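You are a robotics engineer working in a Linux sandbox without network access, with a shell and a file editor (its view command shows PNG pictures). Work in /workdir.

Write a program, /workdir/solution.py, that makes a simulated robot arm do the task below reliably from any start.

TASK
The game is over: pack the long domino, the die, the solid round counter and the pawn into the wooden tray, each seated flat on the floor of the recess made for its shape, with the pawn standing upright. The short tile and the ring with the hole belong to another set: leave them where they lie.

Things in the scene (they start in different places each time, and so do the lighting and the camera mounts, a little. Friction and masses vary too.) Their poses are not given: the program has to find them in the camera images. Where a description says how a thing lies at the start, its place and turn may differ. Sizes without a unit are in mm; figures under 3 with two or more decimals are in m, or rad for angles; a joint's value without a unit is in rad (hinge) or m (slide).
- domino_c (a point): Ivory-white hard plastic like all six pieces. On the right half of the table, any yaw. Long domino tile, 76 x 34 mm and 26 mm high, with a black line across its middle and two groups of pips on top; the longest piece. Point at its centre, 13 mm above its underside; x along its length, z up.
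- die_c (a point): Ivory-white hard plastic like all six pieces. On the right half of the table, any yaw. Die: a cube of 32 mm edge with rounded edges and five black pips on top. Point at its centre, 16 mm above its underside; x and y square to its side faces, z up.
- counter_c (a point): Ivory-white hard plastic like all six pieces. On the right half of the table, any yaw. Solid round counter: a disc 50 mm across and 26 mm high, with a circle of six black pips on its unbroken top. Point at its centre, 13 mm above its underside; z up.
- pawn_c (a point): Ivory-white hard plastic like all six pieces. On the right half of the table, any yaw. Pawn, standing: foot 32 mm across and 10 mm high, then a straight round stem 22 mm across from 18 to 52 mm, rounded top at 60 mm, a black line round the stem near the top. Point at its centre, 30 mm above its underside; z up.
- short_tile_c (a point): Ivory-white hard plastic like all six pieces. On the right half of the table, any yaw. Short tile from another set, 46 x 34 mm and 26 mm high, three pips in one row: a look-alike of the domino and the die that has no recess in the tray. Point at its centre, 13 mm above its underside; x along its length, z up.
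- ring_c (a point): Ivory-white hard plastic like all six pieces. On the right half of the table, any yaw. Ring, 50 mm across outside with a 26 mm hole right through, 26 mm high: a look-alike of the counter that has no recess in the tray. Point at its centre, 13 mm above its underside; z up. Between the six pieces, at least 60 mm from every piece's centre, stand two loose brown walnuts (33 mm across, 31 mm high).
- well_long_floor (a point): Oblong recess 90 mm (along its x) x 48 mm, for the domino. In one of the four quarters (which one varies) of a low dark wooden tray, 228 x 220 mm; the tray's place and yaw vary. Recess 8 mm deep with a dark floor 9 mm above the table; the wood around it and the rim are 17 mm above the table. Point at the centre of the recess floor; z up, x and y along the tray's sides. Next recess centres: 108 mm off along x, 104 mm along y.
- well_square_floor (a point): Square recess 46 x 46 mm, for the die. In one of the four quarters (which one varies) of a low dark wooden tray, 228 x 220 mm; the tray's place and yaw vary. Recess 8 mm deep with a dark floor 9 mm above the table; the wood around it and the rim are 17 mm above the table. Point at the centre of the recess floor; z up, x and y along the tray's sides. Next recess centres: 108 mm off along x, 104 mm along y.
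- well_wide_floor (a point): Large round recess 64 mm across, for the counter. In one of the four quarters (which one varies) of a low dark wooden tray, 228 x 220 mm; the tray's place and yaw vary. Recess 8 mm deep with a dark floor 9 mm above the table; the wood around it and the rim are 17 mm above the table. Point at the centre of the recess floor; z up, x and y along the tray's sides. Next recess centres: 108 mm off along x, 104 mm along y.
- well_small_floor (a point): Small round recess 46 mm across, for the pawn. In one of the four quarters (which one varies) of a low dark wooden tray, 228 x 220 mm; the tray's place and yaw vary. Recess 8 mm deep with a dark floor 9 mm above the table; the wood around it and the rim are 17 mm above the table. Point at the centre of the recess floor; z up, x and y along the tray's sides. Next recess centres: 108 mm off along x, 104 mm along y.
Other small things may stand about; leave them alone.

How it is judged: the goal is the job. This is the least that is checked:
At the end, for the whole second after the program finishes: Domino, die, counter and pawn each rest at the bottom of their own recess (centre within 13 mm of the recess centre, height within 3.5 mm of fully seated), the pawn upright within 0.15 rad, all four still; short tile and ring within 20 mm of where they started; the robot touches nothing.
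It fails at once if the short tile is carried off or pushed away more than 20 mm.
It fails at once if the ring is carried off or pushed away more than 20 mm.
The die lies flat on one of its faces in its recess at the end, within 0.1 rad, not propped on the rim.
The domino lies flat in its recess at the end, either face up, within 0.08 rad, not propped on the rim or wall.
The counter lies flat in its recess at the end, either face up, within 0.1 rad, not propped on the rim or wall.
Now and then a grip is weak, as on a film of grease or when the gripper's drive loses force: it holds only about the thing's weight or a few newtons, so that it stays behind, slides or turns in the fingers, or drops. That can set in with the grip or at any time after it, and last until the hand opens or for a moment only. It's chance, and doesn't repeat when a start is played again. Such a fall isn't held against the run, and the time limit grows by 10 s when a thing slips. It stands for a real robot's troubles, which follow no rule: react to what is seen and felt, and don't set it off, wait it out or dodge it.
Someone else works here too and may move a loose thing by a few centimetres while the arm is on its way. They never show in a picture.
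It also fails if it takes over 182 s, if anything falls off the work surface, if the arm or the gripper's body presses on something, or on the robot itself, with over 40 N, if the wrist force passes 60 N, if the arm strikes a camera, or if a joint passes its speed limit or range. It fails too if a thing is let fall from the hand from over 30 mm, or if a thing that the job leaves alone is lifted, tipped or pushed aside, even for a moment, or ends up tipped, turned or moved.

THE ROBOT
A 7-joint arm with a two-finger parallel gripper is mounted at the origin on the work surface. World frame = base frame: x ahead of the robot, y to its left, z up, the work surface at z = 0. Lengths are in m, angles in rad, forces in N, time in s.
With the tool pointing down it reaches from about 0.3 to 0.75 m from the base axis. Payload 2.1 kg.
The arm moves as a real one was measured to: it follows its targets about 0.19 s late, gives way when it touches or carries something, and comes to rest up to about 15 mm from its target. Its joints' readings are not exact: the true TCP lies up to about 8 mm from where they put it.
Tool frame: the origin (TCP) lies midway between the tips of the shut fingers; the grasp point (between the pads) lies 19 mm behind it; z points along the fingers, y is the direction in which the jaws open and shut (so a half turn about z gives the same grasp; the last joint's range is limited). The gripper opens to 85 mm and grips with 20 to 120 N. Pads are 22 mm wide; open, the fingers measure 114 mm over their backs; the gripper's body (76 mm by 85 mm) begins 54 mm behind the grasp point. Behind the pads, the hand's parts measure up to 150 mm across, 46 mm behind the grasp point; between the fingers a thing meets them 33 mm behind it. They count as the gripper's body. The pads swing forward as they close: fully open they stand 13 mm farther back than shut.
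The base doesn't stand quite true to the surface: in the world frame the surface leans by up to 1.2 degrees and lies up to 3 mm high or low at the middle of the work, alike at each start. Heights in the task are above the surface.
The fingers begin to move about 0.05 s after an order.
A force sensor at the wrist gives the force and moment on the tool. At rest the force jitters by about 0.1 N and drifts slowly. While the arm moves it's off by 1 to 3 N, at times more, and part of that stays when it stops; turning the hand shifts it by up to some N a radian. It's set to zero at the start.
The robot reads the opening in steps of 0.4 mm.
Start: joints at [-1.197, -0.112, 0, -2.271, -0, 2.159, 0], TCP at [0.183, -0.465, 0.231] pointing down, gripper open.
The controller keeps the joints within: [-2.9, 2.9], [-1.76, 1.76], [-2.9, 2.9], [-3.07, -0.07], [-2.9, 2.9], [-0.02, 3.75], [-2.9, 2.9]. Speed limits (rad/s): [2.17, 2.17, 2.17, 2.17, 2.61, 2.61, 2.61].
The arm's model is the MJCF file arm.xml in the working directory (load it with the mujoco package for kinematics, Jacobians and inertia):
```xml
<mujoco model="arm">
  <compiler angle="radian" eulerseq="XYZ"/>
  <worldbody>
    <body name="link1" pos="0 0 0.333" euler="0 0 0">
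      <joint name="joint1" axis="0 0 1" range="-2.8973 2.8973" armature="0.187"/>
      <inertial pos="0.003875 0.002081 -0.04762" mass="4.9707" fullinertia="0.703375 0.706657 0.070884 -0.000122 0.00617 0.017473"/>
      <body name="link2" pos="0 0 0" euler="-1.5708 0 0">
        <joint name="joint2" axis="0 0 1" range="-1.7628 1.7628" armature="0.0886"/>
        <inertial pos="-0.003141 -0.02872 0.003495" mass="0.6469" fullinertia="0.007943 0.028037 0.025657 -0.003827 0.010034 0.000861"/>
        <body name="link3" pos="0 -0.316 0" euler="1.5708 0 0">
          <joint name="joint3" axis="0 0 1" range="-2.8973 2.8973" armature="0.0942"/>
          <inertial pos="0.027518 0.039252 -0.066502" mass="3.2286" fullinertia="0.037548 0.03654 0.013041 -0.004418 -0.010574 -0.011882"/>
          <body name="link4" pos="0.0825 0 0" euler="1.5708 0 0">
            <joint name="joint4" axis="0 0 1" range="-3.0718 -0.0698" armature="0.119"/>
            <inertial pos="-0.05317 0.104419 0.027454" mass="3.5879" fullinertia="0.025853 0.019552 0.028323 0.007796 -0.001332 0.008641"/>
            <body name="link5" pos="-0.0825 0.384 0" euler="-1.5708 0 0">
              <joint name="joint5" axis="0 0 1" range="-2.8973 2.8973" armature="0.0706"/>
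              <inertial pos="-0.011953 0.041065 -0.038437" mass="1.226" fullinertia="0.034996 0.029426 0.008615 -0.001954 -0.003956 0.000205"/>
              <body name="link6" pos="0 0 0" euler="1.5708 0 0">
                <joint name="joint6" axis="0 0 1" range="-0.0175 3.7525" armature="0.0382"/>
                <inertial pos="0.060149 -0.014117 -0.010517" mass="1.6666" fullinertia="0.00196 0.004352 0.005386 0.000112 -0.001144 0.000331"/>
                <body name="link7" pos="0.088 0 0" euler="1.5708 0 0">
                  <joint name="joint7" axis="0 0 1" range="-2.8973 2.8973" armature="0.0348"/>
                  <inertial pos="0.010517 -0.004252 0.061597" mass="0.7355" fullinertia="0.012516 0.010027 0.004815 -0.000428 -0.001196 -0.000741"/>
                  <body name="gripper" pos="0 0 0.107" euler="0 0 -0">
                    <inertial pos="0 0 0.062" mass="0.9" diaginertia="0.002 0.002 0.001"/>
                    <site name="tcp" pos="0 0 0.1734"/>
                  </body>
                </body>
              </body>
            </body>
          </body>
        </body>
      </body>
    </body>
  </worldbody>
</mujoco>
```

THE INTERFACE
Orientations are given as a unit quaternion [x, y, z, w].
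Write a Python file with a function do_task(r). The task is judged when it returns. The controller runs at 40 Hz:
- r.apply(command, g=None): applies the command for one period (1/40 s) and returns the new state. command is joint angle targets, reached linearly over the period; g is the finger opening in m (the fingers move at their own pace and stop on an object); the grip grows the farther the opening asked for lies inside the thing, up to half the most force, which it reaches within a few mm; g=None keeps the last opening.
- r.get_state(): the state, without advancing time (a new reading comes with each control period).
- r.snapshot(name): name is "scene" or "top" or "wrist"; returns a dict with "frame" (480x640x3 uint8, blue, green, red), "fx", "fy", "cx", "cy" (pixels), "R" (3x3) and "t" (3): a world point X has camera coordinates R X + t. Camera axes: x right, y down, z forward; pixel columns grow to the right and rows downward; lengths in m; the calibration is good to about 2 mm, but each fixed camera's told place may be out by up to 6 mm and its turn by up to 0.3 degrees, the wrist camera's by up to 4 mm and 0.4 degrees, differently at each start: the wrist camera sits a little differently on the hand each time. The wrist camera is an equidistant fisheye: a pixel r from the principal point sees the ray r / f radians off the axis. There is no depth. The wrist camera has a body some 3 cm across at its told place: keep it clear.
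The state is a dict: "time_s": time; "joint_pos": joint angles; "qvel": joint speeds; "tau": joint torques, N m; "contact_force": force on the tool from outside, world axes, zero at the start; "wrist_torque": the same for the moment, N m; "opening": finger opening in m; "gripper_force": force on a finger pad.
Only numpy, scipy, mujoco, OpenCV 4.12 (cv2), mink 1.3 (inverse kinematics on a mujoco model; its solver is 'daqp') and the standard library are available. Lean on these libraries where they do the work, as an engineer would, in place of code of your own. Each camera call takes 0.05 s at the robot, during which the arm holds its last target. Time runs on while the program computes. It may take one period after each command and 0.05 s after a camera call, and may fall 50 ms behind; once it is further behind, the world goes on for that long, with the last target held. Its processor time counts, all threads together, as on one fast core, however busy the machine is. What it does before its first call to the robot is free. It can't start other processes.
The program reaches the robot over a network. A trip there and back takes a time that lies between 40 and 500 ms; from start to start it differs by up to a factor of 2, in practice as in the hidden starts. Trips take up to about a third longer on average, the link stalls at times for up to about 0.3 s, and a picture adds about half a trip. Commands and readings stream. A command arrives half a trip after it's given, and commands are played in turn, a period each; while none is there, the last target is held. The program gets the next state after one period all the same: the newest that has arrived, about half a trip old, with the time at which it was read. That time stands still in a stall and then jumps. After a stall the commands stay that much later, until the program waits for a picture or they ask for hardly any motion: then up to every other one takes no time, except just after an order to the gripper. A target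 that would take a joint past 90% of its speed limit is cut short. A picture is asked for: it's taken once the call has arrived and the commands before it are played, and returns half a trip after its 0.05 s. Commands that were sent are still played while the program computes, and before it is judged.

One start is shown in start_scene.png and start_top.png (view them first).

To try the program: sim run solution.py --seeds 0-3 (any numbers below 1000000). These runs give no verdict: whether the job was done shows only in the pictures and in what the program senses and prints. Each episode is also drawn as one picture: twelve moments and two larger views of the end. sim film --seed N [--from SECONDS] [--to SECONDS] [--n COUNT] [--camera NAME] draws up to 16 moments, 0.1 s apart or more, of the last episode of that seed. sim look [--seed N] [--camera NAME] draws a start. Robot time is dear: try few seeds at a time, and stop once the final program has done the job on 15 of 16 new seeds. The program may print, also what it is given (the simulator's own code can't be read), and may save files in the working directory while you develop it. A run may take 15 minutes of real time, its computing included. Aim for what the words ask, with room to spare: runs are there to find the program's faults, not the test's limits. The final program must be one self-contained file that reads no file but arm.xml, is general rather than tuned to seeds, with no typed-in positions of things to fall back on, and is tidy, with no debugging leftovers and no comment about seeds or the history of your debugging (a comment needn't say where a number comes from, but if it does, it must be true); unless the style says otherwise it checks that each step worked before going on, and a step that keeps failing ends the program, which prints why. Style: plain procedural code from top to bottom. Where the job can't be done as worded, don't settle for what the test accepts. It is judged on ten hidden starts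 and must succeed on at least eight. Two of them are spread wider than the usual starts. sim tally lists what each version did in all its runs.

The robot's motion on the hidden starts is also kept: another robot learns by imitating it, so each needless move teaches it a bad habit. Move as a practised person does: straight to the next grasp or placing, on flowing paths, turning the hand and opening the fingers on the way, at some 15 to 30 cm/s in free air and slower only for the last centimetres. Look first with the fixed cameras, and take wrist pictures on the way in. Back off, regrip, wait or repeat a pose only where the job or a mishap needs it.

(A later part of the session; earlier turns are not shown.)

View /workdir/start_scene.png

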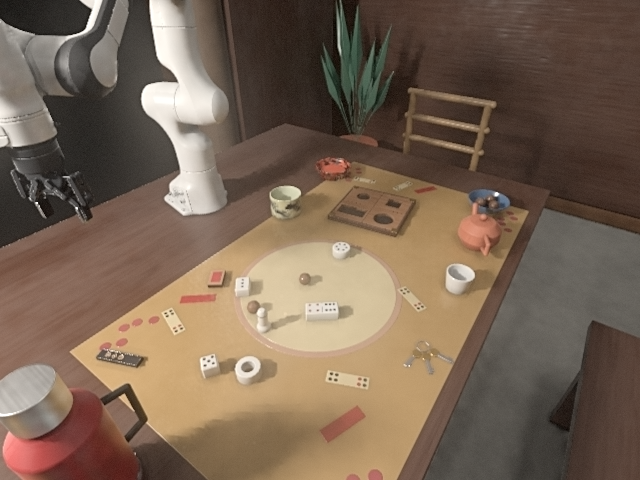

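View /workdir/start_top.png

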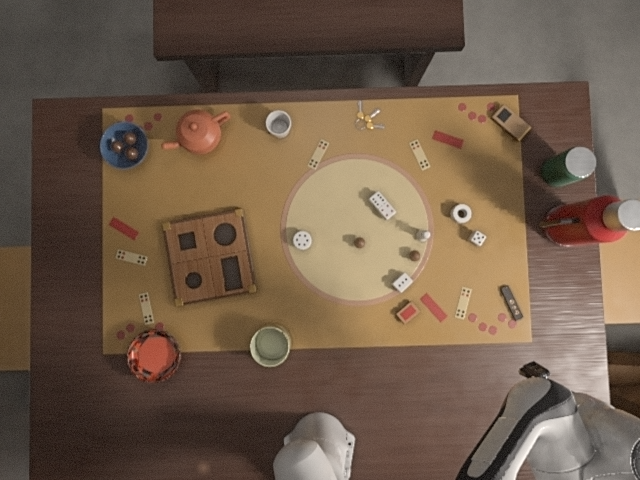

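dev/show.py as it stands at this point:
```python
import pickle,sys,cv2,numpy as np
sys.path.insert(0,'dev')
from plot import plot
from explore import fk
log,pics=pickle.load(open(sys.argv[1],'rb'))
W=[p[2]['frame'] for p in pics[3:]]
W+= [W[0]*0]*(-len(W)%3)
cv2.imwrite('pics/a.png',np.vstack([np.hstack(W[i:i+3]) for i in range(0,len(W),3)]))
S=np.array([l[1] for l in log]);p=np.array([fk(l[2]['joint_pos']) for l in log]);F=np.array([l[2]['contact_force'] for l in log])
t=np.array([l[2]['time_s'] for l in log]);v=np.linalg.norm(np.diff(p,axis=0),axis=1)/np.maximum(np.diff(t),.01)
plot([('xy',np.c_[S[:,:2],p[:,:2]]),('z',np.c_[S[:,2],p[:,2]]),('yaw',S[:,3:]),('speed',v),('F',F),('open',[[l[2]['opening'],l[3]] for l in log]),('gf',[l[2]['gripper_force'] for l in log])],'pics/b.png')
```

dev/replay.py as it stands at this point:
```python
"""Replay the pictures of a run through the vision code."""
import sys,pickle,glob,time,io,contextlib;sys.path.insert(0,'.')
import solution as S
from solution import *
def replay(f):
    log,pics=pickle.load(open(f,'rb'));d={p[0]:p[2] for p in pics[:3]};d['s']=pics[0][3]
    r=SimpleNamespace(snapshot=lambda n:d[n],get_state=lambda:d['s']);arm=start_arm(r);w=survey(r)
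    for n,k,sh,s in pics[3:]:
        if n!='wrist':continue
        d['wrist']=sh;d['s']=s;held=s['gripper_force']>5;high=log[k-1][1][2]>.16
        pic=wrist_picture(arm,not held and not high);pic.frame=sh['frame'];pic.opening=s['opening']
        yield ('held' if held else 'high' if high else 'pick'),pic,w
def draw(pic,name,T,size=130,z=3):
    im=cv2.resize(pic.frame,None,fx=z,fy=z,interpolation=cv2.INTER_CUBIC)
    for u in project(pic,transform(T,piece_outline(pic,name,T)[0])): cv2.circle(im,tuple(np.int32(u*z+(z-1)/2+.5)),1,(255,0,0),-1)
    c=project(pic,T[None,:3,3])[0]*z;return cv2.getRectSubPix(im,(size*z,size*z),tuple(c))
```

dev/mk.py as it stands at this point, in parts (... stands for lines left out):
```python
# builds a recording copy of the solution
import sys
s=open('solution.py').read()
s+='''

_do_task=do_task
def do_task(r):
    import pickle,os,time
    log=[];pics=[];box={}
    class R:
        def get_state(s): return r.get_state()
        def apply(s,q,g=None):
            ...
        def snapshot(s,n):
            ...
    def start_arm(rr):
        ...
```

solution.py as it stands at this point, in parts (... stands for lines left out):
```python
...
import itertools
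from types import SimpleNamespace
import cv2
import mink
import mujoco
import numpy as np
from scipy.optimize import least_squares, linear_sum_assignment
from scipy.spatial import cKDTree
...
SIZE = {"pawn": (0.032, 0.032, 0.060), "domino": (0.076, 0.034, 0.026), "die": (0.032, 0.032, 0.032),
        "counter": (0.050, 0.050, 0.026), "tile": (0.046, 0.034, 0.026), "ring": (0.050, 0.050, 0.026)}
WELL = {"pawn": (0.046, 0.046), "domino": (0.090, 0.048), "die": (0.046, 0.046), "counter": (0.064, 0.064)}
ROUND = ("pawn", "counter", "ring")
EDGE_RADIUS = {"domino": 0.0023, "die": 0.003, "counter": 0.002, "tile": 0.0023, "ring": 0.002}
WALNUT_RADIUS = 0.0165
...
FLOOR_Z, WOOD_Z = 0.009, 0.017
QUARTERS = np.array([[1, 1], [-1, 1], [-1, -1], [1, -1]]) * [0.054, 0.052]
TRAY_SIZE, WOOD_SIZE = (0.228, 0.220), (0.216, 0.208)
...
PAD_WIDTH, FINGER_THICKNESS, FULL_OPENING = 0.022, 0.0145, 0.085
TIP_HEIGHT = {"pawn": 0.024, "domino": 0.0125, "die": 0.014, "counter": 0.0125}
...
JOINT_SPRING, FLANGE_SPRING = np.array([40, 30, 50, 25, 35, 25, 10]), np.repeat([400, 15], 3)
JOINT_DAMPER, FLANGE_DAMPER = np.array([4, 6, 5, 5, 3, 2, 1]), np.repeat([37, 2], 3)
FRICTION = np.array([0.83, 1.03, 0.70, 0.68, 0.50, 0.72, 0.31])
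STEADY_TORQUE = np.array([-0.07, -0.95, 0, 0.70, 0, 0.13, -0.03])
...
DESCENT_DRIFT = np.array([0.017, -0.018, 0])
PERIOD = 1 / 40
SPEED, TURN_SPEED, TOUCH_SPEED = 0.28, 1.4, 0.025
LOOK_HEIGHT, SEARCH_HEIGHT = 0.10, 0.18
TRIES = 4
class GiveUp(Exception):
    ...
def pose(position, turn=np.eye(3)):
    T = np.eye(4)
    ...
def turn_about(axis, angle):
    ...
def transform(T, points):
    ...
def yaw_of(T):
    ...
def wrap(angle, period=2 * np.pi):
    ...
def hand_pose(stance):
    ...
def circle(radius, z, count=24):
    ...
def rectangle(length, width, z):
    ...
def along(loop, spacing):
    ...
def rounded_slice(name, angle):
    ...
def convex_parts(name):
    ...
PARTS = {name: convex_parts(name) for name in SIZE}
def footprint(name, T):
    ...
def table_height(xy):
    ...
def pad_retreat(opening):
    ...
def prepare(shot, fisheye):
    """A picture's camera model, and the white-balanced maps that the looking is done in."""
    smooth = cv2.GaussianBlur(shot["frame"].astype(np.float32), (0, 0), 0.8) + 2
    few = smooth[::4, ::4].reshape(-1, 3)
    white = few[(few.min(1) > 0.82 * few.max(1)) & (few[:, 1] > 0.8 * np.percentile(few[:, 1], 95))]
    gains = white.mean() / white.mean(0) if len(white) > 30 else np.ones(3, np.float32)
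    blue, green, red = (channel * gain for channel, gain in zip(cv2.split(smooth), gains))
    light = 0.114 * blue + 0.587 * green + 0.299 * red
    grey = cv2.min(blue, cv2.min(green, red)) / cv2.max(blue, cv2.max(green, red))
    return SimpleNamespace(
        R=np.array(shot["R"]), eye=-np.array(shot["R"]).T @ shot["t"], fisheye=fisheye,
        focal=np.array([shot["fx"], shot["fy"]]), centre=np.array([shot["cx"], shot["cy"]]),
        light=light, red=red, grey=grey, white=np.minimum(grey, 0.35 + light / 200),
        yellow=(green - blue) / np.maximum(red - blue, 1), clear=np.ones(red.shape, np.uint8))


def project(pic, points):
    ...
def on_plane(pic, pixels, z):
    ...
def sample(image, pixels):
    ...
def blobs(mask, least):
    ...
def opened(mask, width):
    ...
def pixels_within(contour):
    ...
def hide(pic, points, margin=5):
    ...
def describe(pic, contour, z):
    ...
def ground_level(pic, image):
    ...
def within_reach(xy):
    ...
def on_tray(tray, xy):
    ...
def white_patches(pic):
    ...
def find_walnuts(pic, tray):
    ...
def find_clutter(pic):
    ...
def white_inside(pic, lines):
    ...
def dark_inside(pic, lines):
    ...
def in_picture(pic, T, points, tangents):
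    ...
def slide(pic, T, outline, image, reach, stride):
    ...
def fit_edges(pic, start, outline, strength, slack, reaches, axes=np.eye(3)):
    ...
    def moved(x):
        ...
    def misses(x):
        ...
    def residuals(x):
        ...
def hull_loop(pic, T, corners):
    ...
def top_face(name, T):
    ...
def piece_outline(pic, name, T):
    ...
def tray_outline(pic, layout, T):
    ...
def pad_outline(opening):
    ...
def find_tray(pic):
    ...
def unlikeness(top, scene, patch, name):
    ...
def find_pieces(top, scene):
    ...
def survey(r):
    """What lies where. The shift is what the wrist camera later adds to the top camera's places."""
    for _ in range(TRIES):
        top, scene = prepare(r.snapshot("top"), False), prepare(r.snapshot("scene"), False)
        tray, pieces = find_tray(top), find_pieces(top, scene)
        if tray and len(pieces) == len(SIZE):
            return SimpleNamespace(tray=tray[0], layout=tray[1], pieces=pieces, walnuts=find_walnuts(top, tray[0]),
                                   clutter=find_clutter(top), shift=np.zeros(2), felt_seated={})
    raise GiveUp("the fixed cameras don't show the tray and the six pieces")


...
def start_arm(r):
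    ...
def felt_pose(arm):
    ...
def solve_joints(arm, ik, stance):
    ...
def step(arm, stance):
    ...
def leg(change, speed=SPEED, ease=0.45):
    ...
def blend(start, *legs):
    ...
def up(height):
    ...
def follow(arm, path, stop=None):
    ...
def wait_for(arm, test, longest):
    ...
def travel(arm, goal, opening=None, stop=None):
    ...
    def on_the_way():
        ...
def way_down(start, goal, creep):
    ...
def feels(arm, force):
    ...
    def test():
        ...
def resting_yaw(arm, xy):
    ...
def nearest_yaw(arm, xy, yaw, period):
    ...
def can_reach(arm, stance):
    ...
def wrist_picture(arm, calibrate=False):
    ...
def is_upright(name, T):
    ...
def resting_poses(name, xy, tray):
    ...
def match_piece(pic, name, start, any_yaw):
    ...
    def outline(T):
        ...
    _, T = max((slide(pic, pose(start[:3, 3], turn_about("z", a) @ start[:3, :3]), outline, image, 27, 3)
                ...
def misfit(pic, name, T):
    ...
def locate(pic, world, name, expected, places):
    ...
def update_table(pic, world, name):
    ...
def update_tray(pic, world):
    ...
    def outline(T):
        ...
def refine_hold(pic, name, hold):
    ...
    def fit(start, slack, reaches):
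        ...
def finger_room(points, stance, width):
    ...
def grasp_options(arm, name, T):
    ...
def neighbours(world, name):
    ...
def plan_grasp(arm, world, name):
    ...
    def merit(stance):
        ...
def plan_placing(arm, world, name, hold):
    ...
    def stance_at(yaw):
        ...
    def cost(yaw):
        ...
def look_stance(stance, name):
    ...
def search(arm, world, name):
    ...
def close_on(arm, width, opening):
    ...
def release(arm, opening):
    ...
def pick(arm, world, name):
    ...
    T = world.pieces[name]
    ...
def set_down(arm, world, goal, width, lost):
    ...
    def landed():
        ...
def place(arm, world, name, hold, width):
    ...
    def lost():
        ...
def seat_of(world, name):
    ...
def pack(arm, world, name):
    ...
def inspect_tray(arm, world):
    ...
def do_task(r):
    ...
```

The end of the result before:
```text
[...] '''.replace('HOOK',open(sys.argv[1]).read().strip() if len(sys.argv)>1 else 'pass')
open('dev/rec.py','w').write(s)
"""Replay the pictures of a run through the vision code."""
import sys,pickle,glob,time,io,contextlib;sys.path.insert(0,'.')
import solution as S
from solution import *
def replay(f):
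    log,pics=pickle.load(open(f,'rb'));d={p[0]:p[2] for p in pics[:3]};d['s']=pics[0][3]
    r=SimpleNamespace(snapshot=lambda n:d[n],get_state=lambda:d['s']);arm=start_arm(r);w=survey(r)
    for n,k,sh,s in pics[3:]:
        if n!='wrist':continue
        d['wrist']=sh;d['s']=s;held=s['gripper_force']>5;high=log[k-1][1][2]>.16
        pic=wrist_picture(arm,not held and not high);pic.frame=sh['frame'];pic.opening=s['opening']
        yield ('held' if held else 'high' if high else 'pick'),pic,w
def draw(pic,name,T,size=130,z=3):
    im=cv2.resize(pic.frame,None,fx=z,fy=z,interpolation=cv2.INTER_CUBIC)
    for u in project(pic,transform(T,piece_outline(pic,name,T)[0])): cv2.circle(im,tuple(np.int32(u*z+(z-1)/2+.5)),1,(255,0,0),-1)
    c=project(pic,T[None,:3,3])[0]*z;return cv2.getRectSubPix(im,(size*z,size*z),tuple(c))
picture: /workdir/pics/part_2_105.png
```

```bash
cd /workdir && sed -i "s#s=open('solution.py').read()#s=open('dev/solution_dev.py').read()#" dev/mk.py && python dev/mk.py && sim run dev/rec.py --seeds 105 2>&1 | cut -c1-200 | head -60; python dev/show.py $(ls -t data/run_*.pkl | head -1)
```

View /workdir/pics/a.png

```text
seed 105: ran (75.76 s, 2.45 s of it while the program computed)
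  peaks (forces smoothed over 0.04 s; joint_speed as a share of its limit): {'wrist_N': 6.91, 'joint_speed': 0.46}; upsets: ['domino was moved 29 mm at 52.5 s']
  printed:
    pawn 0.0
       grasp room 120 [0.543 0.014 0.024 0.026 0.   ]
       locate pawn 0.06 7 [-0.3 -7.8 -0.1] True
       locate pawn 0.48 7 [-0.7 -7.9  0. ] True
       locate pawn 0.87 4 [-97.  119.8   0.6] True
       grasp room 122 [0.539 0.005 0.024 0.008 0.   ]
       locate pawn 0.26 7 [ 18.   -0.1 -16.5] False
       locate pawn 0.29 7 [ 17.4   0.5 -16.5] False
       locate pawn 0.71 6 [ 87.4 170.4  -1.7] True
       grasp room 125 [0.539 0.008 0.024 0.015 0.   ]
       locate pawn 0.04 7 [ 4.2 -1.5 -0. ] True
       locate pawn 0.11 7 [ 3.7 -1.5 -0. ] True
       locate pawn 0.85 4 [-97.2 119.9   0.5] True
       grasp room 122 [0.539 0.005 0.024 0.009 0.   ]
       locate pawn 0.24 7 [ 18.1  -1.4 -16.5] False
       locate pawn 0.03 7 [ 3.4  1.6 -0. ] True
       locate pawn -0.14 7 [-125.2 -146.5    1.7] True
       locate pawn -0.01 7 [  7.3 -24.5   0. ] True
       locate pawn 0.85 4 [-97.1 119.8   0.5] True
       grasp room 122 [0.539 0.005 0.024 0.008 0.   ]
       grip [1.1 0.3 0.4] 0.020352000000000002 49
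       hold 0.47 0.82 [-3.7  0.4  1.9] [0.    0.279 0.   ]
       tray 1.0 [ -2.9 -11.   -1.3] [5. 2.]
       touch [ 2.  -0.6  2.2] [-0.  -0.6  1.8] -4.0 [0.547 0.255 0.032 0.435 0.277]
    die 41.0
       grasp room 159 [ 0.451 -0.162  0.015  0.171  0.   ]
       locate die 0.75 1 [ -3.5 -11.7  -0.2] True
       grasp room 159 [ 0.448 -0.174  0.014  0.206  0.   ]
       grip [ 1.  -1.7  0.7] 0.031488 27
       hold 0.67 0.67 [0.5 0.2 0.1] [0. 0. 0.]
       tray 0.76 [ 3.8 14.5  2.4] [5. 0.]
       touch [1.7 1.2 1.2] [-0.7 -1.  -0.9] -4.0 [0.437 0.254 0.023 1.591 0.   ]
    domino 49.95
       grasp room 0 [ 0.656 -0.302  0.011 -0.413  0.   ]
       locate domino 0.94 2 [22.9 15.   0.4] True
       grasp room 0 [ 0.679 -0.287  0.011 -0.404  0.   ]
       grip [ 0.3  0.1 -0.1] 0.03264 61
       hold 0.92 0.92 [ 0.6  0.4 -0.7] [0. 0. 0.]
       tray 0.96 [ 0.8 -2.5 -1.3] [8. 1.]
       touch [-0.2 -3.2  1.4] [-1.  -0.3 -2.3] -2.2 [ 0.543  0.358  0.019  0.017 -0.   ]
    counter 60.425
       grasp room 278 [ 0.52  -0.475  0.011 -1.306  0.   ]
       locate counter 0.92 1 [-2.5 -3.6 -0.3] True
       grasp room 314 [ 0.517 -0.479  0.011 -1.312  0.   ]
       grip [-0.8 -1.   0.6] 0.048 64
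       hold 0.7 0.7 [ 0.8  0.6 -0.4] [0. 0. 0.]
       tray 0.98 [-0.2  2.2  0.8] [2. 1.]
       touch [ 0.1 -1.7  1. ] [-0.6 -0.2 -1. ] -3.2 [ 0.436  0.359  0.018  0.123 -0.   ]
       tray 1.0 [-0.8 -1.6 -1. ] [4. 0.]
       locate pawn 0.93 1 [-3.7 -3.6 -0.1] True
       locate domino 0.84 1 [ 0.  -2.5  0.3] True
       locate die 0.95 1 [2.2 1.3 0. ] True
       locate counter 0.92 1 [-1.  -1.5  0.3] True
    All four pieces sit in their recesses.
    data/run_22036.pkl [[0.1, 6.2, 1.0], [0.1, 6.2, 0.9], [0.1, 6.2, 0.9], [0.1, 6.2, 0.9], [0.1, 6.2, 1.0], [0.0, 6.2, 0.8], [-0.3, 6.1, 0.5]]
seed 105 drawn, picture: /workdir/pics/film_50_105.png
1 run
```

```text
read_image /workdir/pics/a.png failed: ret.returncode=1, ret.stderr=b'convert: the picture is 1920x5280 pixels; each side may be at most 4096\n'
```

```bash
cd /workdir && python - <<'E'
import pickle,cv2,numpy as np
log,pics=pickle.load(open('data/run_22036.pkl','rb'))
print([(i,p[0]) for i,p in enumerate(pics)])
W=[p[2]['frame'] for p in pics]
idx=[1,3,5,7,-9,-8,-5,-4,-3]
cv2.imwrite('pics/a.png',np.vstack([np.hstack([W[j] for j in idx[i:i+3]]) for i in range(0,9,3)]))
E
```

View /workdir/pics/a.png

```text
[(0, 'wrist'), (1, 'top'), (2, 'scene'), (3, 'wrist'), (4, 'top'), (5, 'wrist'), (6, 'top'), (7, 'wrist'), (8, 'wrist'), (9, 'top'), (10, 'wrist'), (11, 'top'), (12, 'wrist'), (13, 'wrist'), (14, 'top'), (15, 'wrist'), (16, 'top'), (17, 'wrist'), (18, 'wrist'), (19, 'top'), (20, 'wrist'), (21, 'top'), (22, 'wrist'), (23, 'top'), (24, 'wrist'), (25, 'top'), (26, 'wrist'), (27, 'wrist'), (28, 'wrist'), (29, 'wrist'), (30, 'wrist'), (31, 'wrist'), (32, 'wrist'), (33, 'wrist'), (34, 'wrist')]
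```

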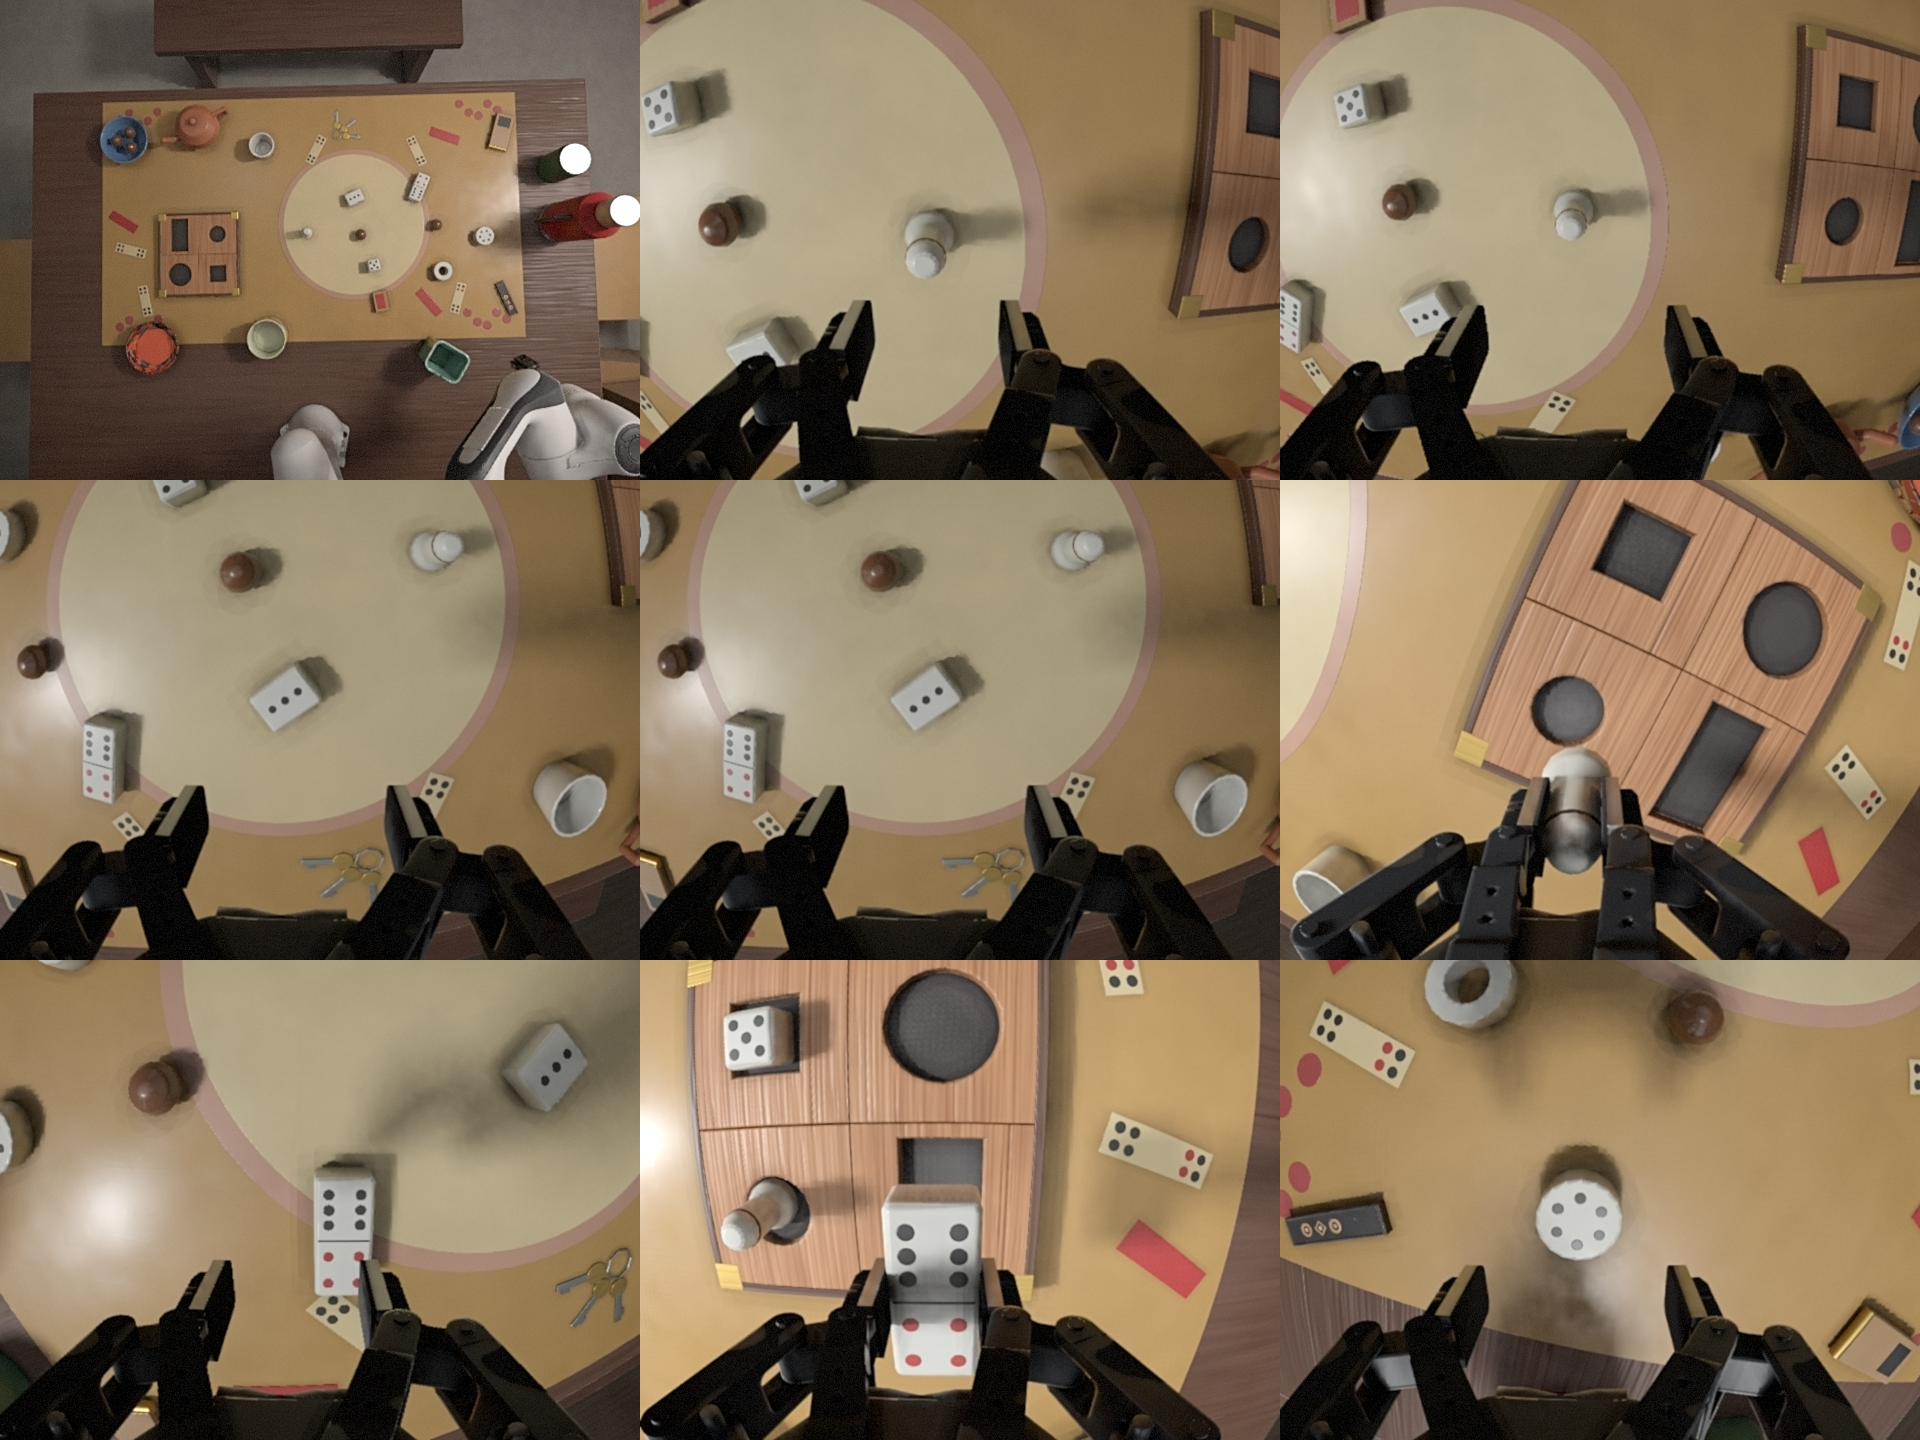

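```bash
cd /workdir && cat > dev/t20.py <<'E'
import sys;sys.path.insert(0,'dev')
from replay import *
ims=[]
for i,(kind,pic,w) in enumerate(replay('data/run_22036.pkl')):
    if i==0:
        print({n:np.round(T[:2,3],3) for n,T in w.pieces.items()},np.round(w.walnuts,3),len(w.clutter))
    if i<6:
        exp=w.pieces['pawn'].copy();exp[:2,3]=[.539,.005]
        s,T=match_piece(pic,'pawn',exp,False);m=misfit(pic,'pawn',T)
        rim = project(pic, transform(T, along(hull_loop(pic, T, np.vstack(PARTS['pawn'])), 0.003)[0]))
        face = project(pic, transform(T, hull_loop(pic, T, top_face('pawn', T))))
        inside = pixels_within(face.mean(0) + .5 * (face - face.mean(0)))
        outward = rim - rim.mean(0);beyond = rim + 7 * outward / np.linalg.norm(outward, axis=1, keepdims=True)
        print(i,kind,round(s,2),round(m,2),np.round(T[:3,3],4),np.percentile(sample(pic.grey,inside),[5,25,50,75,95]).round(2),np.percentile(sample(pic.grey,beyond),[5,25,50,75,95]).round(2))
        ims.append(np.vstack([draw(pic,'pawn',T,100),cv2.cvtColor(np.uint8(np.clip((cv2.resize(cv2.getRectSubPix(pic.grey,(100,100),tuple(project(pic,T[None,:3,3])[0])),None,fx=3,fy=3)-.6)*640,0,255)),cv2.COLOR_GRAY2BGR)]))
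    print('   walnuts',np.round(find_walnuts(pic,w.tray),3).tolist())
cv2.imwrite('pics/a.png',np.hstack(ims))
E
python dev/t20.py
```

View /workdir/pics/a.png

```text
{'pawn': array([0.543, 0.014]), 'domino': array([ 0.659, -0.291]), 'die': array([ 0.451, -0.162]), 'counter': array([ 0.523, -0.463]), 'tile': array([ 0.636, -0.115]), 'ring': array([ 0.431, -0.347])} [[ 0.19  -0.206]
 [ 0.225  0.367]
 [ 0.361 -0.155]
 [ 0.378  0.257]
 [ 0.531 -0.133]
 [ 0.553 -0.331]
 [ 0.68  -0.277]] 217
0 pick 0.06 0.78 [0.5469 0.0093 0.0309] [0.9 0.9 0.9 0.9 0.9] [0.84 0.85 0.86 0.86 0.87]
   walnuts []
1 high 0.48 0.49 [0.5477 0.008  0.0309] [0.89 0.9  0.9  0.9  0.9 ] [0.85 0.86 0.86 0.87 0.87]
   walnuts []
2 high 0.94 0.0 [0.5437 0.006  0.0309] [0.92 0.92 0.92 0.92 0.93] [0.81 0.82 0.83 0.83 0.83]
   walnuts [[0.536, -0.144]]
3 pick 0.05 0.81 [0.5468 0.0095 0.0309] [0.89 0.89 0.9  0.9  0.9 ] [0.84 0.86 0.86 0.86 0.87]
   walnuts []
4 high 0.09 0.8 [0.5474 0.0083 0.0309] [0.89 0.89 0.9  0.9  0.9 ] [0.85 0.86 0.87 0.87 0.87]
   walnuts []
5 high 0.78 0.0 [0.5425 0.0089 0.031 ] [0.92 0.92 0.93 0.93 0.93] [0.81 0.83 0.83 0.83 0.83]
   walnuts []
   walnuts []
   walnuts []
   walnuts [[0.536, -0.143]]
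   walnuts []
   walnuts []
   walnuts []
   walnuts [[0.191, 0.391]]
   walnuts [[0.536, -0.143]]
   walnuts []
   walnuts [[0.561, -0.346]]
   walnuts []
   walnuts [[0.556, -0.349]]
   walnuts []
   walnuts [[0.551, -0.342]]
   walnuts []
   walnuts []
```

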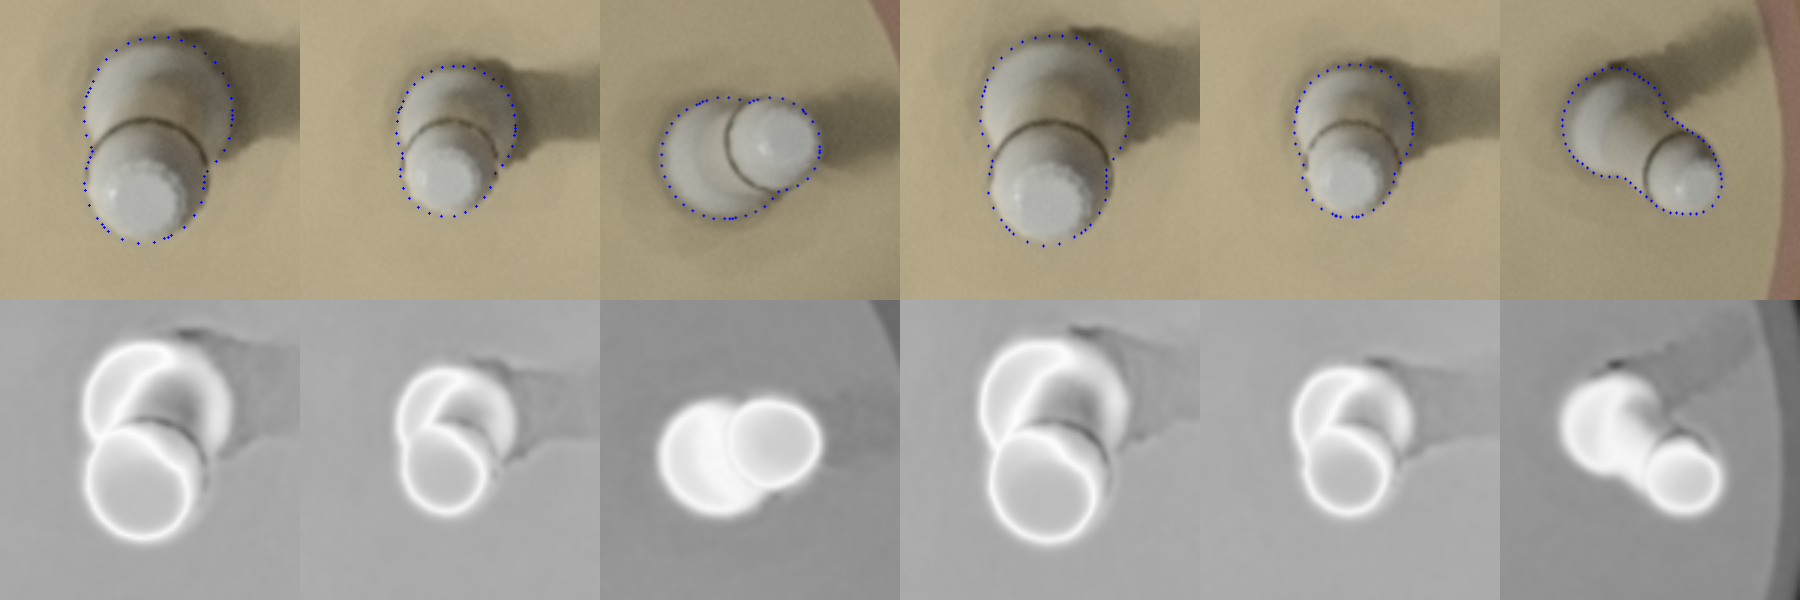

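```bash
cd /workdir && cat dev/t11.py; cat dev/cross.py; cat > dev/t21.py <<'E'
import sys;sys.path.insert(0,'dev')
from replay import *
def refs(frame):
    smooth = cv2.GaussianBlur(frame.astype(np.float32), (0, 0), 0.8) + 2
    few = smooth[::4, ::4].reshape(-1, 3)
    white = few[(few.min(1) > 0.82 * few.max(1)) & (few[:, 1] > 0.8 * np.percentile(few[:, 1], 95))]
    if len(white)<=30: return smooth,len(white),np.ones(3),np.ones(3)
    b=white[np.argsort(white[:,0]/white[:,2])[-30:]]
    return smooth,len(white),white.mean(0),np.median(b,0)
for f in sorted(glob.glob('data/run_*.pkl')):
    log,pics=pickle.load(open(f,'rb'))
    out=[]
    for p in pics[1:12]:
        sm,n,a,b=refs(p[2]['frame'])
        out.append(f"{p[0][0]}{a[0]/a[2]:.2f}/{b[0]/b[2]:.2f}")
    print(f[9:14],' '.join(out))
E
python dev/t21.py
```

```text
from replay import *
import collections
Z=collections.defaultdict(list)
with contextlib.redirect_stdout(io.StringIO()):
 for f in sorted(glob.glob('data/run_*')):
  for kind,pic,w in replay(f):
    if kind=='pick':
        name=min(w.pieces,key=lambda n:np.linalg.norm(w.pieces[n][:2,3]-pic.hand[:2,3]))
        if np.linalg.norm(w.pieces[name][:2,3]-pic.hand[:2,3])>.03:continue
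        update_table(pic,w,name);Z['pick '+name].append(match_piece(pic,name,w.pieces[name],False)[0])
    if kind=='high':
        update_tray(pic,w)
        for name in WELL:Z['tray '+name].append(match_piece(pic,name,seat_of(w,name),False)[0])
        break
for k in sorted(Z):print(k,np.round(sorted(Z[k]),2))
import sys,pickle,glob,time,io,contextlib;sys.path.insert(0,'.')
from solution import *
import collections
res=collections.defaultdict(list)
for fn in('2731','2732'):
  log,pics=pickle.load(open(f'data/ex_{fn}.pkl','rb'));d={'top':pics[0][2],'scene':[p[2] for p in pics if p[0]=='scene'][0]}
  r=SimpleNamespace(snapshot=lambda n:d[n],get_state=lambda:d['s']);d['s']=pics[0][3];d['wrist']=pickle.load(open(sorted(glob.glob('data/cap*'))[0],'rb'))['wrist'];arm=start_arm(r);w=survey(r)
  for i,(n,k,sh,s) in enumerate([p for p in pics if p[0]=='wrist'][:12]):
    d['wrist']=sh;d['s']=s;pic=wrist_picture(arm,True)
    name=min(w.pieces,key=lambda n:np.linalg.norm(w.pieces[n][:2,3]-pic.hand[:2,3]))
    with contextlib.redirect_stdout(io.StringIO()):update_table(pic,w,name)
    for m in SIZE:
        for j,st in enumerate(resting_poses(m,w.pieces[name][:2,3],w.tray)): res[m+str(j),name].append(match_piece(pic,m,st,True)[0])
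for m in sorted({k[0] for k in res}):print(m.ljust(9),*['%s %.2f..%.2f |'%(n,min(res[m,n]),max(res[m,n])) for n in SIZE])
11811 t0.91/0.96 s0.94/1.04 w0.93/0.99 w0.90/0.98 w0.92/0.99 w0.92/0.99 w0.95/1.03 w0.91/0.99 w0.92/0.99 w0.94/0.99 w0.92/0.99
11812 t0.93/0.98 s0.95/1.00 w0.95/0.99 w0.96/0.99 w0.97/0.99 w0.97/0.99 w0.95/0.99 w0.97/1.02 w0.93/0.99 w0.97/0.99 w0.98/0.99
11814 t0.92/1.00 s0.96/1.02 w0.97/1.00 w0.89/0.98 w0.94/0.99 w0.96/0.99 w0.96/1.00 w0.96/1.00 w0.98/1.00 w0.95/0.99 w0.95/1.00
11815 t0.93/1.00 s0.94/1.04 w0.89/0.98 w0.89/0.97 w0.94/0.99 w0.91/0.98 w0.93/0.98 w0.92/1.01 w0.95/0.98 w0.93/0.98 w0.92/0.99
13909 t0.89/0.94 s0.93/1.03 w0.93/1.00 w0.93/0.97 w0.94/1.00 w0.94/1.00 w0.94/1.00 w0.93/1.00 w0.94/1.00 w0.94/1.00 w0.96/1.00
13945 t0.93/1.00 s0.93/1.01 w0.93/1.00 w0.90/0.98 w0.91/1.00 w0.94/1.00 w0.96/1.01 w0.93/1.00 w0.95/1.00 w0.93/1.00 w0.92/1.00
18918 t0.92/1.00 s0.94/1.02 w0.91/0.99 w0.90/0.97 w0.90/0.97 w0.90/0.96 w0.90/0.97 w0.90/0.97
18919 t0.92/1.00 s0.93/1.03 w0.91/1.00 w0.90/1.00 w0.96/1.00 w0.89/1.03 w0.93/1.00 w0.97/1.00 w0.98/1.00 w0.97/1.00 w0.94/1.00
18921 t0.91/0.95 s0.96/1.00 w0.93/0.99 w0.91/0.98 w0.88/1.02 w0.95/0.98 w0.95/0.98 w0.91/0.99 w0.91/0.99 w0.92/1.00 w0.95/0.98
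22036 t0.93/1.00 s0.93/1.03 w0.88/0.98 t0.93/1.00 w0.88/0.98 t0.93/1.00 w0.90/0.99 w0.88/0.99 t0.93/1.00 w0.88/0.98 t0.93/1.00
22538 t0.89/0.95 s0.94/1.03 w0.92/1.00 w0.91/0.98 w0.96/0.98 w0.91/0.98 w0.93/0.99 w0.95/1.03 w0.90/0.98 w0.94/0.98 w0.92/1.01
22540 t0.92/0.97 s0.94/1.00 w0.91/0.99 w0.96/0.99 w0.95/0.99 w0.97/0.99 w0.96/0.99 w0.97/1.00 w0.96/0.99 w0.95/1.00 w0.91/0.99
22542 t0.92/0.95 s0.94/1.00 w0.97/1.00 w0.98/1.00 w0.97/1.00 w0.96/1.01 w0.98/1.00 w0.98/1.00 w0.97/1.00 w0.98/1.00 w0.98/1.01
22544 t0.89/0.98 s0.93/0.98 w0.91/0.98 w0.95/0.99 w0.96/0.99 w0.97/0.99 w0.92/0.99 w0.97/0.99 w0.89/0.98 w0.96/0.99 w0.97/0.99
24711 t0.93/0.95 s0.95/1.00 w0.93/0.99 w0.95/0.99 w0.94/0.99 w0.93/0.99
24714 t0.93/0.96 s0.94/1.00 w0.92/1.00 w0.97/1.00 w0.92/1.00 w0.95/1.00 w0.93/1.00 w0.98/1.00 w0.89/1.00 w0.97/1.00 w0.96/1.00
29780 t0.91/1.00 s0.93/0.98 w0.91/0.99 w0.85/0.93 w0.93/0.97 w0.92/0.97 w0.92/0.98 w0.91/0.97 w0.90/0.97 w0.89/0.97 w0.96/0.98
29782 t0.93/0.97 s0.93/0.98 w0.89/0.98 w0.95/0.97 w0.92/0.97 w0.96/1.00 w0.94/0.97 w0.94/0.97 w0.92/0.97 w0.95/0.97 w0.96/0.97
29785 t0.93/1.00 s0.95/0.99 w0.94/1.00 w0.96/1.00 w0.91/1.00 w0.95/1.00 w0.91/1.01 w0.97/1.01
29790 t0.92/1.00 s0.94/1.00 w0.91/1.00 w0.89/0.97 w0.96/0.99 w0.93/1.00 w0.89/0.99 w0.91/0.99 w0.92/0.99 w0.92/0.99 w0.93/0.99
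31883 t0.91/1.00 s0.92/0.99 w0.92/1.00 w0.97/1.00 w0.92/1.00 w0.93/1.00 w0.93/1.00 w0.88/1.00 w0.93/1.00 w0.91/1.00 w0.94/1.00
32160 t0.93/1.01 s0.95/1.04 w0.94/1.00 w0.85/0.94 w0.91/1.00 w0.88/1.00 w0.95/1.00 w0.91/1.00 w0.95/1.00 w0.92/1.00 w0.91/1.00
4477. t0.92/1.00 s0.92/0.97 w0.89/0.96 w0.88/0.96 w0.85/0.95 w0.93/0.99 w0.93/0.96 w0.90/0.99 w0.88/0.96 w0.88/0.96 w0.88/0.96
4479. t0.94/1.00 s0.95/1.04 w0.90/0.99 w0.90/1.00 w0.96/0.99 w0.96/0.99 w0.97/1.00 w0.97/0.99 w0.96/0.99 w0.95/0.99 w0.97/1.00
4484. t0.93/0.96 s0.94/1.00 w0.94/0.99 w0.97/0.99 w0.97/0.99 w0.93/0.99 w0.95/0.99 w0.95/0.99 w0.95/0.99 w0.95/0.99 w0.96/0.99
4487. t0.89/0.95 s1.07/1.11 w0.90/0.98 w0.97/0.98 w0.96/0.99 w0.96/0.99 w0.93/0.98 w0.93/0.98 w0.93/0.98 w0.91/0.99 w0.92/0.99
9663. t0.91/0.95 s0.94/1.00 w0.93/0.98 w1.00/1.00 w0.95/0.98 w0.95/0.98 w0.95/0.97 w0.96/0.98 w0.94/0.98 w0.96/0.98 w0.96/0.98
9665. t0.94/1.00 s0.93/0.97 w0.93/0.98 w0.88/0.98 w0.93/0.99 w0.96/0.99 w0.96/0.99 w0.93/0.98 w0.96/0.99 w0.97/0.98 w0.97/1.00
```

```bash
cd /workdir && cp solution.py dev/sol_v9.py && cat > dev/t22.py <<'E'
import sys,pickle,glob,collections,importlib.util,numpy as np
from types import SimpleNamespace
src=open('dev/sol_v9.py').read()
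OLD="    gains = white.mean() / white.mean(0) if len(white) > 30 else np.ones(3, np.float32)\n"
def variant(n,tint):
    return src.replace(OLD,f"""    white = white[np.argsort(white[:, 0] / white[:, 2])[-{n}:]]*np.float32([{tint},{(1+tint)/2+.005},1])
    gains = white.mean() / white.mean(0) if len(white) >= 30 else np.ones(3, np.float32)
""")
V={'old':src,'30/1':variant(30,1),'30/.97':variant(30,.97),'100/.98':variant(100,.98),'cur':open('solution.py').read()}
S=SimpleNamespace();exec(V[sys.argv[1]],S.__dict__)
O=SimpleNamespace();exec(src,O.__dict__)
Z=collections.defaultdict(list);wal=0;bad=[];nw=[]
for f in sorted(glob.glob('data/run_*')):
    log,pics=pickle.load(open(f,'rb'));d={p[0]:p[2] for p in pics[:3]};d['s']=pics[0][3]
    r=SimpleNamespace(snapshot=lambda n:d[n],get_state=lambda:d['s']);arm=S.start_arm(r);w=S.survey(r);o=O.survey(r)
    nw.append(len(w.walnuts))
    e=max(np.linalg.norm((w.pieces[n]-o.pieces[n])[:2,3]) for n in w.pieces)
    if e>.003 or np.abs(w.tray-o.tray).max()>.02: bad.append((f,round(e,4)))
    done=set()
    for n,k,sh,s in pics[3:]:
        if n!='wrist':continue
        d['wrist']=sh;d['s']=s;held=s['gripper_force']>5;high=log[k-1][1][2]>.16
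        pic=S.wrist_picture(arm,not held and not high)
        if not held and not high:
            name=min(w.pieces,key=lambda n:np.linalg.norm(w.pieces[n][:2,3]-pic.hand[:2,3]))
            if name in done or np.linalg.norm(w.pieces[name][:2,3]-pic.hand[:2,3])>.03:continue
            done.add(name)
            S.update_table(pic,w,name);Z['pick '+name].append(S.match_piece(pic,name,w.pieces[name],False)[0]);wal+=len(S.find_walnuts(pic,w.tray))
        if high and k>len(log)-3:
            S.update_tray(pic,w)
            for name in S.WELL:Z['tray '+name].append(S.match_piece(pic,name,S.seat_of(w,name),False)[0])
print('==',sys.argv[1],'walnuts wrist',wal,'top',nw,bad)
for k in sorted(Z):print(k,np.round(sorted(Z[k])[:9],2),round(np.median(Z[k]),2))
E
for v in old 30/1 30/.97 100/.98; do python dev/t22.py $v > /tmp/o_${v//\//_}.txt 2>&1 & done; wait; cat /tmp/o_*.txt
```

```text
== 100/.98 walnuts wrist 116 top [6, 5, 5, 6, 10, 7, 7, 9, 1, 7, 5, 4, 6, 9, 3, 7, 7, 4, 4, 3, 5, 7, 8, 10, 4, 6, 6, 6] [('data/run_31883.pkl', np.float64(0.0065))]
pick counter [0.88 0.91 0.92 0.92 0.92 0.92 0.92 0.93 0.93] 0.94
pick die [0.7  0.73 0.74 0.75 0.75 0.78 0.79 0.79 0.81] 0.85
pick domino [0.88 0.89 0.91 0.91 0.92 0.92 0.93 0.93 0.95] 0.96
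pick pawn [0.72 0.75 0.75 0.78 0.78 0.8  0.81 0.82 0.82] 0.84
tray counter [0.92 0.92 0.92 0.93 0.93 0.94 0.94 0.94 0.94] 0.95
tray die [0.9  0.9  0.9  0.91 0.91 0.91 0.91 0.92 0.92] 0.95
tray domino [0.83 0.85 0.85 0.85 0.85 0.85 0.86 0.87 0.88] 0.95
tray pawn [0.88 0.89 0.91 0.91 0.94 0.95 0.95 0.96 0.96] 0.98
== 30/.97 walnuts wrist 118 top [7, 7, 3, 6, 9, 10, 6, 10, 2, 8, 6, 5, 6, 10, 4, 8, 8, 4, 4, 4, 6, 8, 6, 10, 4, 6, 5, 6] [('data/run_31883.pkl', np.float64(0.0063))]
pick counter [0.9  0.91 0.91 0.92 0.92 0.92 0.93 0.93 0.93] 0.94
pick die [0.73 0.74 0.74 0.75 0.8  0.81 0.81 0.81 0.82] 0.85
pick domino [0.88 0.91 0.91 0.92 0.94 0.94 0.95 0.95 0.95] 0.96
pick pawn [0.74 0.75 0.76 0.78 0.79 0.8  0.81 0.82 0.83] 0.86
tray counter [0.91 0.92 0.92 0.93 0.93 0.93 0.94 0.94 0.94] 0.95
tray die [0.89 0.9  0.9  0.91 0.91 0.91 0.91 0.92 0.92] 0.95
tray domino [0.83 0.84 0.85 0.85 0.85 0.85 0.87 0.87 0.88] 0.94
tray pawn [0.88 0.91 0.91 0.91 0.94 0.95 0.95 0.96 0.96] 0.98
== 30/1 walnuts wrist 126 top [8, 9, 4, 4, 9, 8, 8, 11, 3, 6, 7, 5, 6, 10, 4, 7, 7, 4, 10, 4, 5, 8, 5, 10, 5, 6, 4, 7] [('data/run_29785.pkl', np.float64(0.0034)), ('data/run_31883.pkl', np.float64(0.0065)), ('data/run_32160.pkl', np.float64(0.0049))]
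pick counter [0.9  0.9  0.9  0.91 0.91 0.92 0.92 0.93 0.93] 0.94
pick die [0.62 0.75 0.76 0.77 0.78 0.81 0.81 0.81 0.81] 0.85
pick domino [0.88 0.89 0.9  0.91 0.92 0.92 0.93 0.94 0.95] 0.95
pick pawn [0.68 0.79 0.79 0.8  0.8  0.8  0.81 0.82 0.82] 0.84
tray counter [0.92 0.92 0.93 0.93 0.93 0.93 0.93 0.94 0.94] 0.96
tray die [0.89 0.89 0.9  0.91 0.91 0.91 0.91 0.92 0.92] 0.94
tray domino [0.83 0.83 0.85 0.85 0.85 0.85 0.85 0.86 0.88] 0.93
tray pawn [0.85 0.89 0.91 0.91 0.94 0.95 0.95 0.96 0.96] 1.0
== old walnuts wrist 107 top [5, 3, 4, 5, 10, 9, 8, 9, 4, 7, 6, 5, 6, 8, 3, 7, 5, 2, 4, 4, 4, 11, 5, 7, 3, 8, 6, 4] []
pick counter [0.9  0.91 0.91 0.91 0.92 0.92 0.93 0.93 0.94] 0.94
pick die [0.75 0.76 0.79 0.8  0.82 0.82 0.82 0.82 0.83] 0.88
pick domino [0.9  0.91 0.94 0.94 0.94 0.95 0.95 0.95 0.95] 0.96
pick pawn [0.06 0.67 0.75 0.77 0.79 0.82 0.83 0.83 0.84] 0.86
tray counter [0.92 0.92 0.92 0.93 0.93 0.93 0.93 0.93 0.94] 0.95
tray die [0.9  0.9  0.9  0.91 0.91 0.91 0.92 0.92 0.92] 0.93
tray domino [0.83 0.83 0.84 0.84 0.85 0.85 0.85 0.87 0.88] 0.93
tray pawn [0.85 0.89 0.93 0.95 0.95 0.95 0.95 0.96 0.96] 1.0
```

```bash
cd /workdir && python - <<'E'
s=open('dev/solution_dev.py').read()
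old="    gains = white.mean() / white.mean(0) if len(white) > 30 else np.ones(3, np.float32)\n"
assert old in s
s=s.replace(old,"""    if fisheye:
        # Close up, the pale mat can fill the picture: go by the least yellow pixels, warmed a little.
        white = white[np.argsort(white[:, 0] / white[:, 2])[-30:]] * np.float32([0.97, 0.99, 1])
    gains = white.mean() / white.mean(0) if len(white) >= 30 else np.ones(3, np.float32)
""")
old="""            return SimpleNamespace(tray=tray[0], layout=tray[1], pieces=pieces, walnuts=find_walnuts(top, tray[0]),
"""
assert old in s
s=s.replace(old,"""            # The walnuts start well clear of the pieces, so a brown patch close to one is its shadow.
            walnuts = [xy for xy in find_walnuts(top, tray[0])
                       if all(np.linalg.norm(xy - T[:2, 3]) > 0.045 for T in pieces.values())]
            return SimpleNamespace(tray=tray[0], layout=tray[1], pieces=pieces, walnuts=walnuts,
""")
open('dev/solution_dev.py','w').write(s)
E
python dev/cross.py; sed '/# DEV$/d' dev/solution_dev.py > solution.py; python dev/cross.py; python dev/t22.py cur
```

```text
counter0  pawn -0.78..-0.29 | domino -0.18..-0.02 | die -0.15..0.24 | counter 0.94..0.99 | tile 0.30..0.35 | ring -0.15..0.03 |
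counter1  pawn -0.32..0.32 | domino -0.16..0.27 | die 0.01..0.48 | counter 0.11..0.37 | tile 0.43..0.63 | ring -0.37..-0.04 |
die0      pawn -0.22..0.21 | domino -0.03..0.38 | die 0.87..0.96 | counter -0.22..-0.15 | tile 0.18..0.39 | ring -0.61..-0.22 |
domino0   pawn -0.92..-0.29 | domino 0.88..1.00 | die -0.65..-0.41 | counter -0.57..-0.40 | tile -0.03..0.05 | ring -0.71..-0.53 |
domino1   pawn -0.72..-0.42 | domino 0.54..0.60 | die -0.73..-0.53 | counter -0.48..-0.34 | tile -0.28..-0.16 | ring -0.82..-0.65 |
pawn0     pawn 0.83..0.92 | domino -1.11..-0.17 | die -0.09..0.23 | counter -0.87..-0.16 | tile -0.47..-0.22 | ring -0.01..0.16 |
pawn1     pawn -2.30..-0.18 | domino -0.34..-0.01 | die -2.59..-1.87 | counter -0.46..-0.28 | tile -0.74..0.10 | ring -0.39..0.17 |
ring0     pawn 0.26..0.35 | domino 0.01..0.13 | die 0.24..0.27 | counter 0.94..0.99 | tile 0.30..0.35 | ring 0.93..0.99 |
tile0     pawn -0.69..0.03 | domino 0.44..0.66 | die 0.25..0.40 | counter 0.11..0.23 | tile 0.76..0.96 | ring -0.17..-0.04 |
counter0  pawn -0.77..-0.31 | domino -0.20..-0.06 | die -0.19..0.24 | counter 0.93..0.99 | tile 0.30..0.35 | ring -0.13..0.03 |
counter1  pawn -0.64..0.29 | domino -0.17..0.30 | die -0.19..0.45 | counter 0.11..0.34 | tile 0.43..0.63 | ring -0.35..-0.10 |
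die0      pawn -0.44..0.27 | domino -0.02..0.40 | die 0.84..0.97 | counter -0.20..-0.14 | tile 0.18..0.39 | ring -0.97..-0.40 |
domino0   pawn -1.04..-0.59 | domino 0.88..1.00 | die -0.67..-0.55 | counter -0.56..-0.41 | tile -0.04..0.03 | ring -0.78..-0.63 |
domino1   pawn -0.96..-0.41 | domino 0.54..0.64 | die -0.75..-0.57 | counter -0.55..-0.37 | tile -0.27..-0.16 | ring -0.83..-0.70 |
pawn0     pawn 0.84..0.92 | domino -1.09..-0.14 | die 0.12..0.25 | counter -0.78..-0.16 | tile -0.46..-0.28 | ring -0.02..0.16 |
pawn1     pawn -2.27..-0.23 | domino -0.36..0.09 | die -2.60..-1.88 | counter -0.38..-0.26 | tile -0.77..0.11 | ring -0.46..0.16 |
ring0     pawn 0.25..0.34 | domino 0.01..0.11 | die 0.23..0.28 | counter 0.93..0.99 | tile 0.30..0.35 | ring 0.95..0.99 |
tile0     pawn -0.80..0.04 | domino 0.57..0.62 | die 0.21..0.26 | counter 0.13..0.23 | tile 0.75..0.96 | ring -0.18..0.15 |
== cur walnuts wrist 118 top [5, 3, 4, 4, 10, 8, 7, 9, 4, 6, 6, 5, 6, 8, 3, 7, 3, 2, 4, 4, 4, 9, 4, 6, 2, 8, 6, 4] []
pick counter [0.89 0.91 0.91 0.91 0.92 0.92 0.92 0.93 0.93] 0.94
pick die [0.72 0.73 0.73 0.75 0.75 0.8  0.81 0.81 0.82] 0.85
pick domino [0.88 0.9  0.91 0.92 0.93 0.94 0.95 0.95 0.95] 0.96
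pick pawn [0.74 0.75 0.76 0.77 0.79 0.8  0.81 0.82 0.82] 0.86
tray counter [0.91 0.92 0.92 0.93 0.93 0.93 0.94 0.94 0.94] 0.95
tray die [0.89 0.9  0.9  0.91 0.91 0.91 0.91 0.92 0.92] 0.95
tray domino [0.83 0.84 0.85 0.85 0.85 0.85 0.87 0.87 0.88] 0.94
tray pawn [0.85 0.91 0.91 0.91 0.94 0.95 0.95 0.95 0.96] 1.0
```

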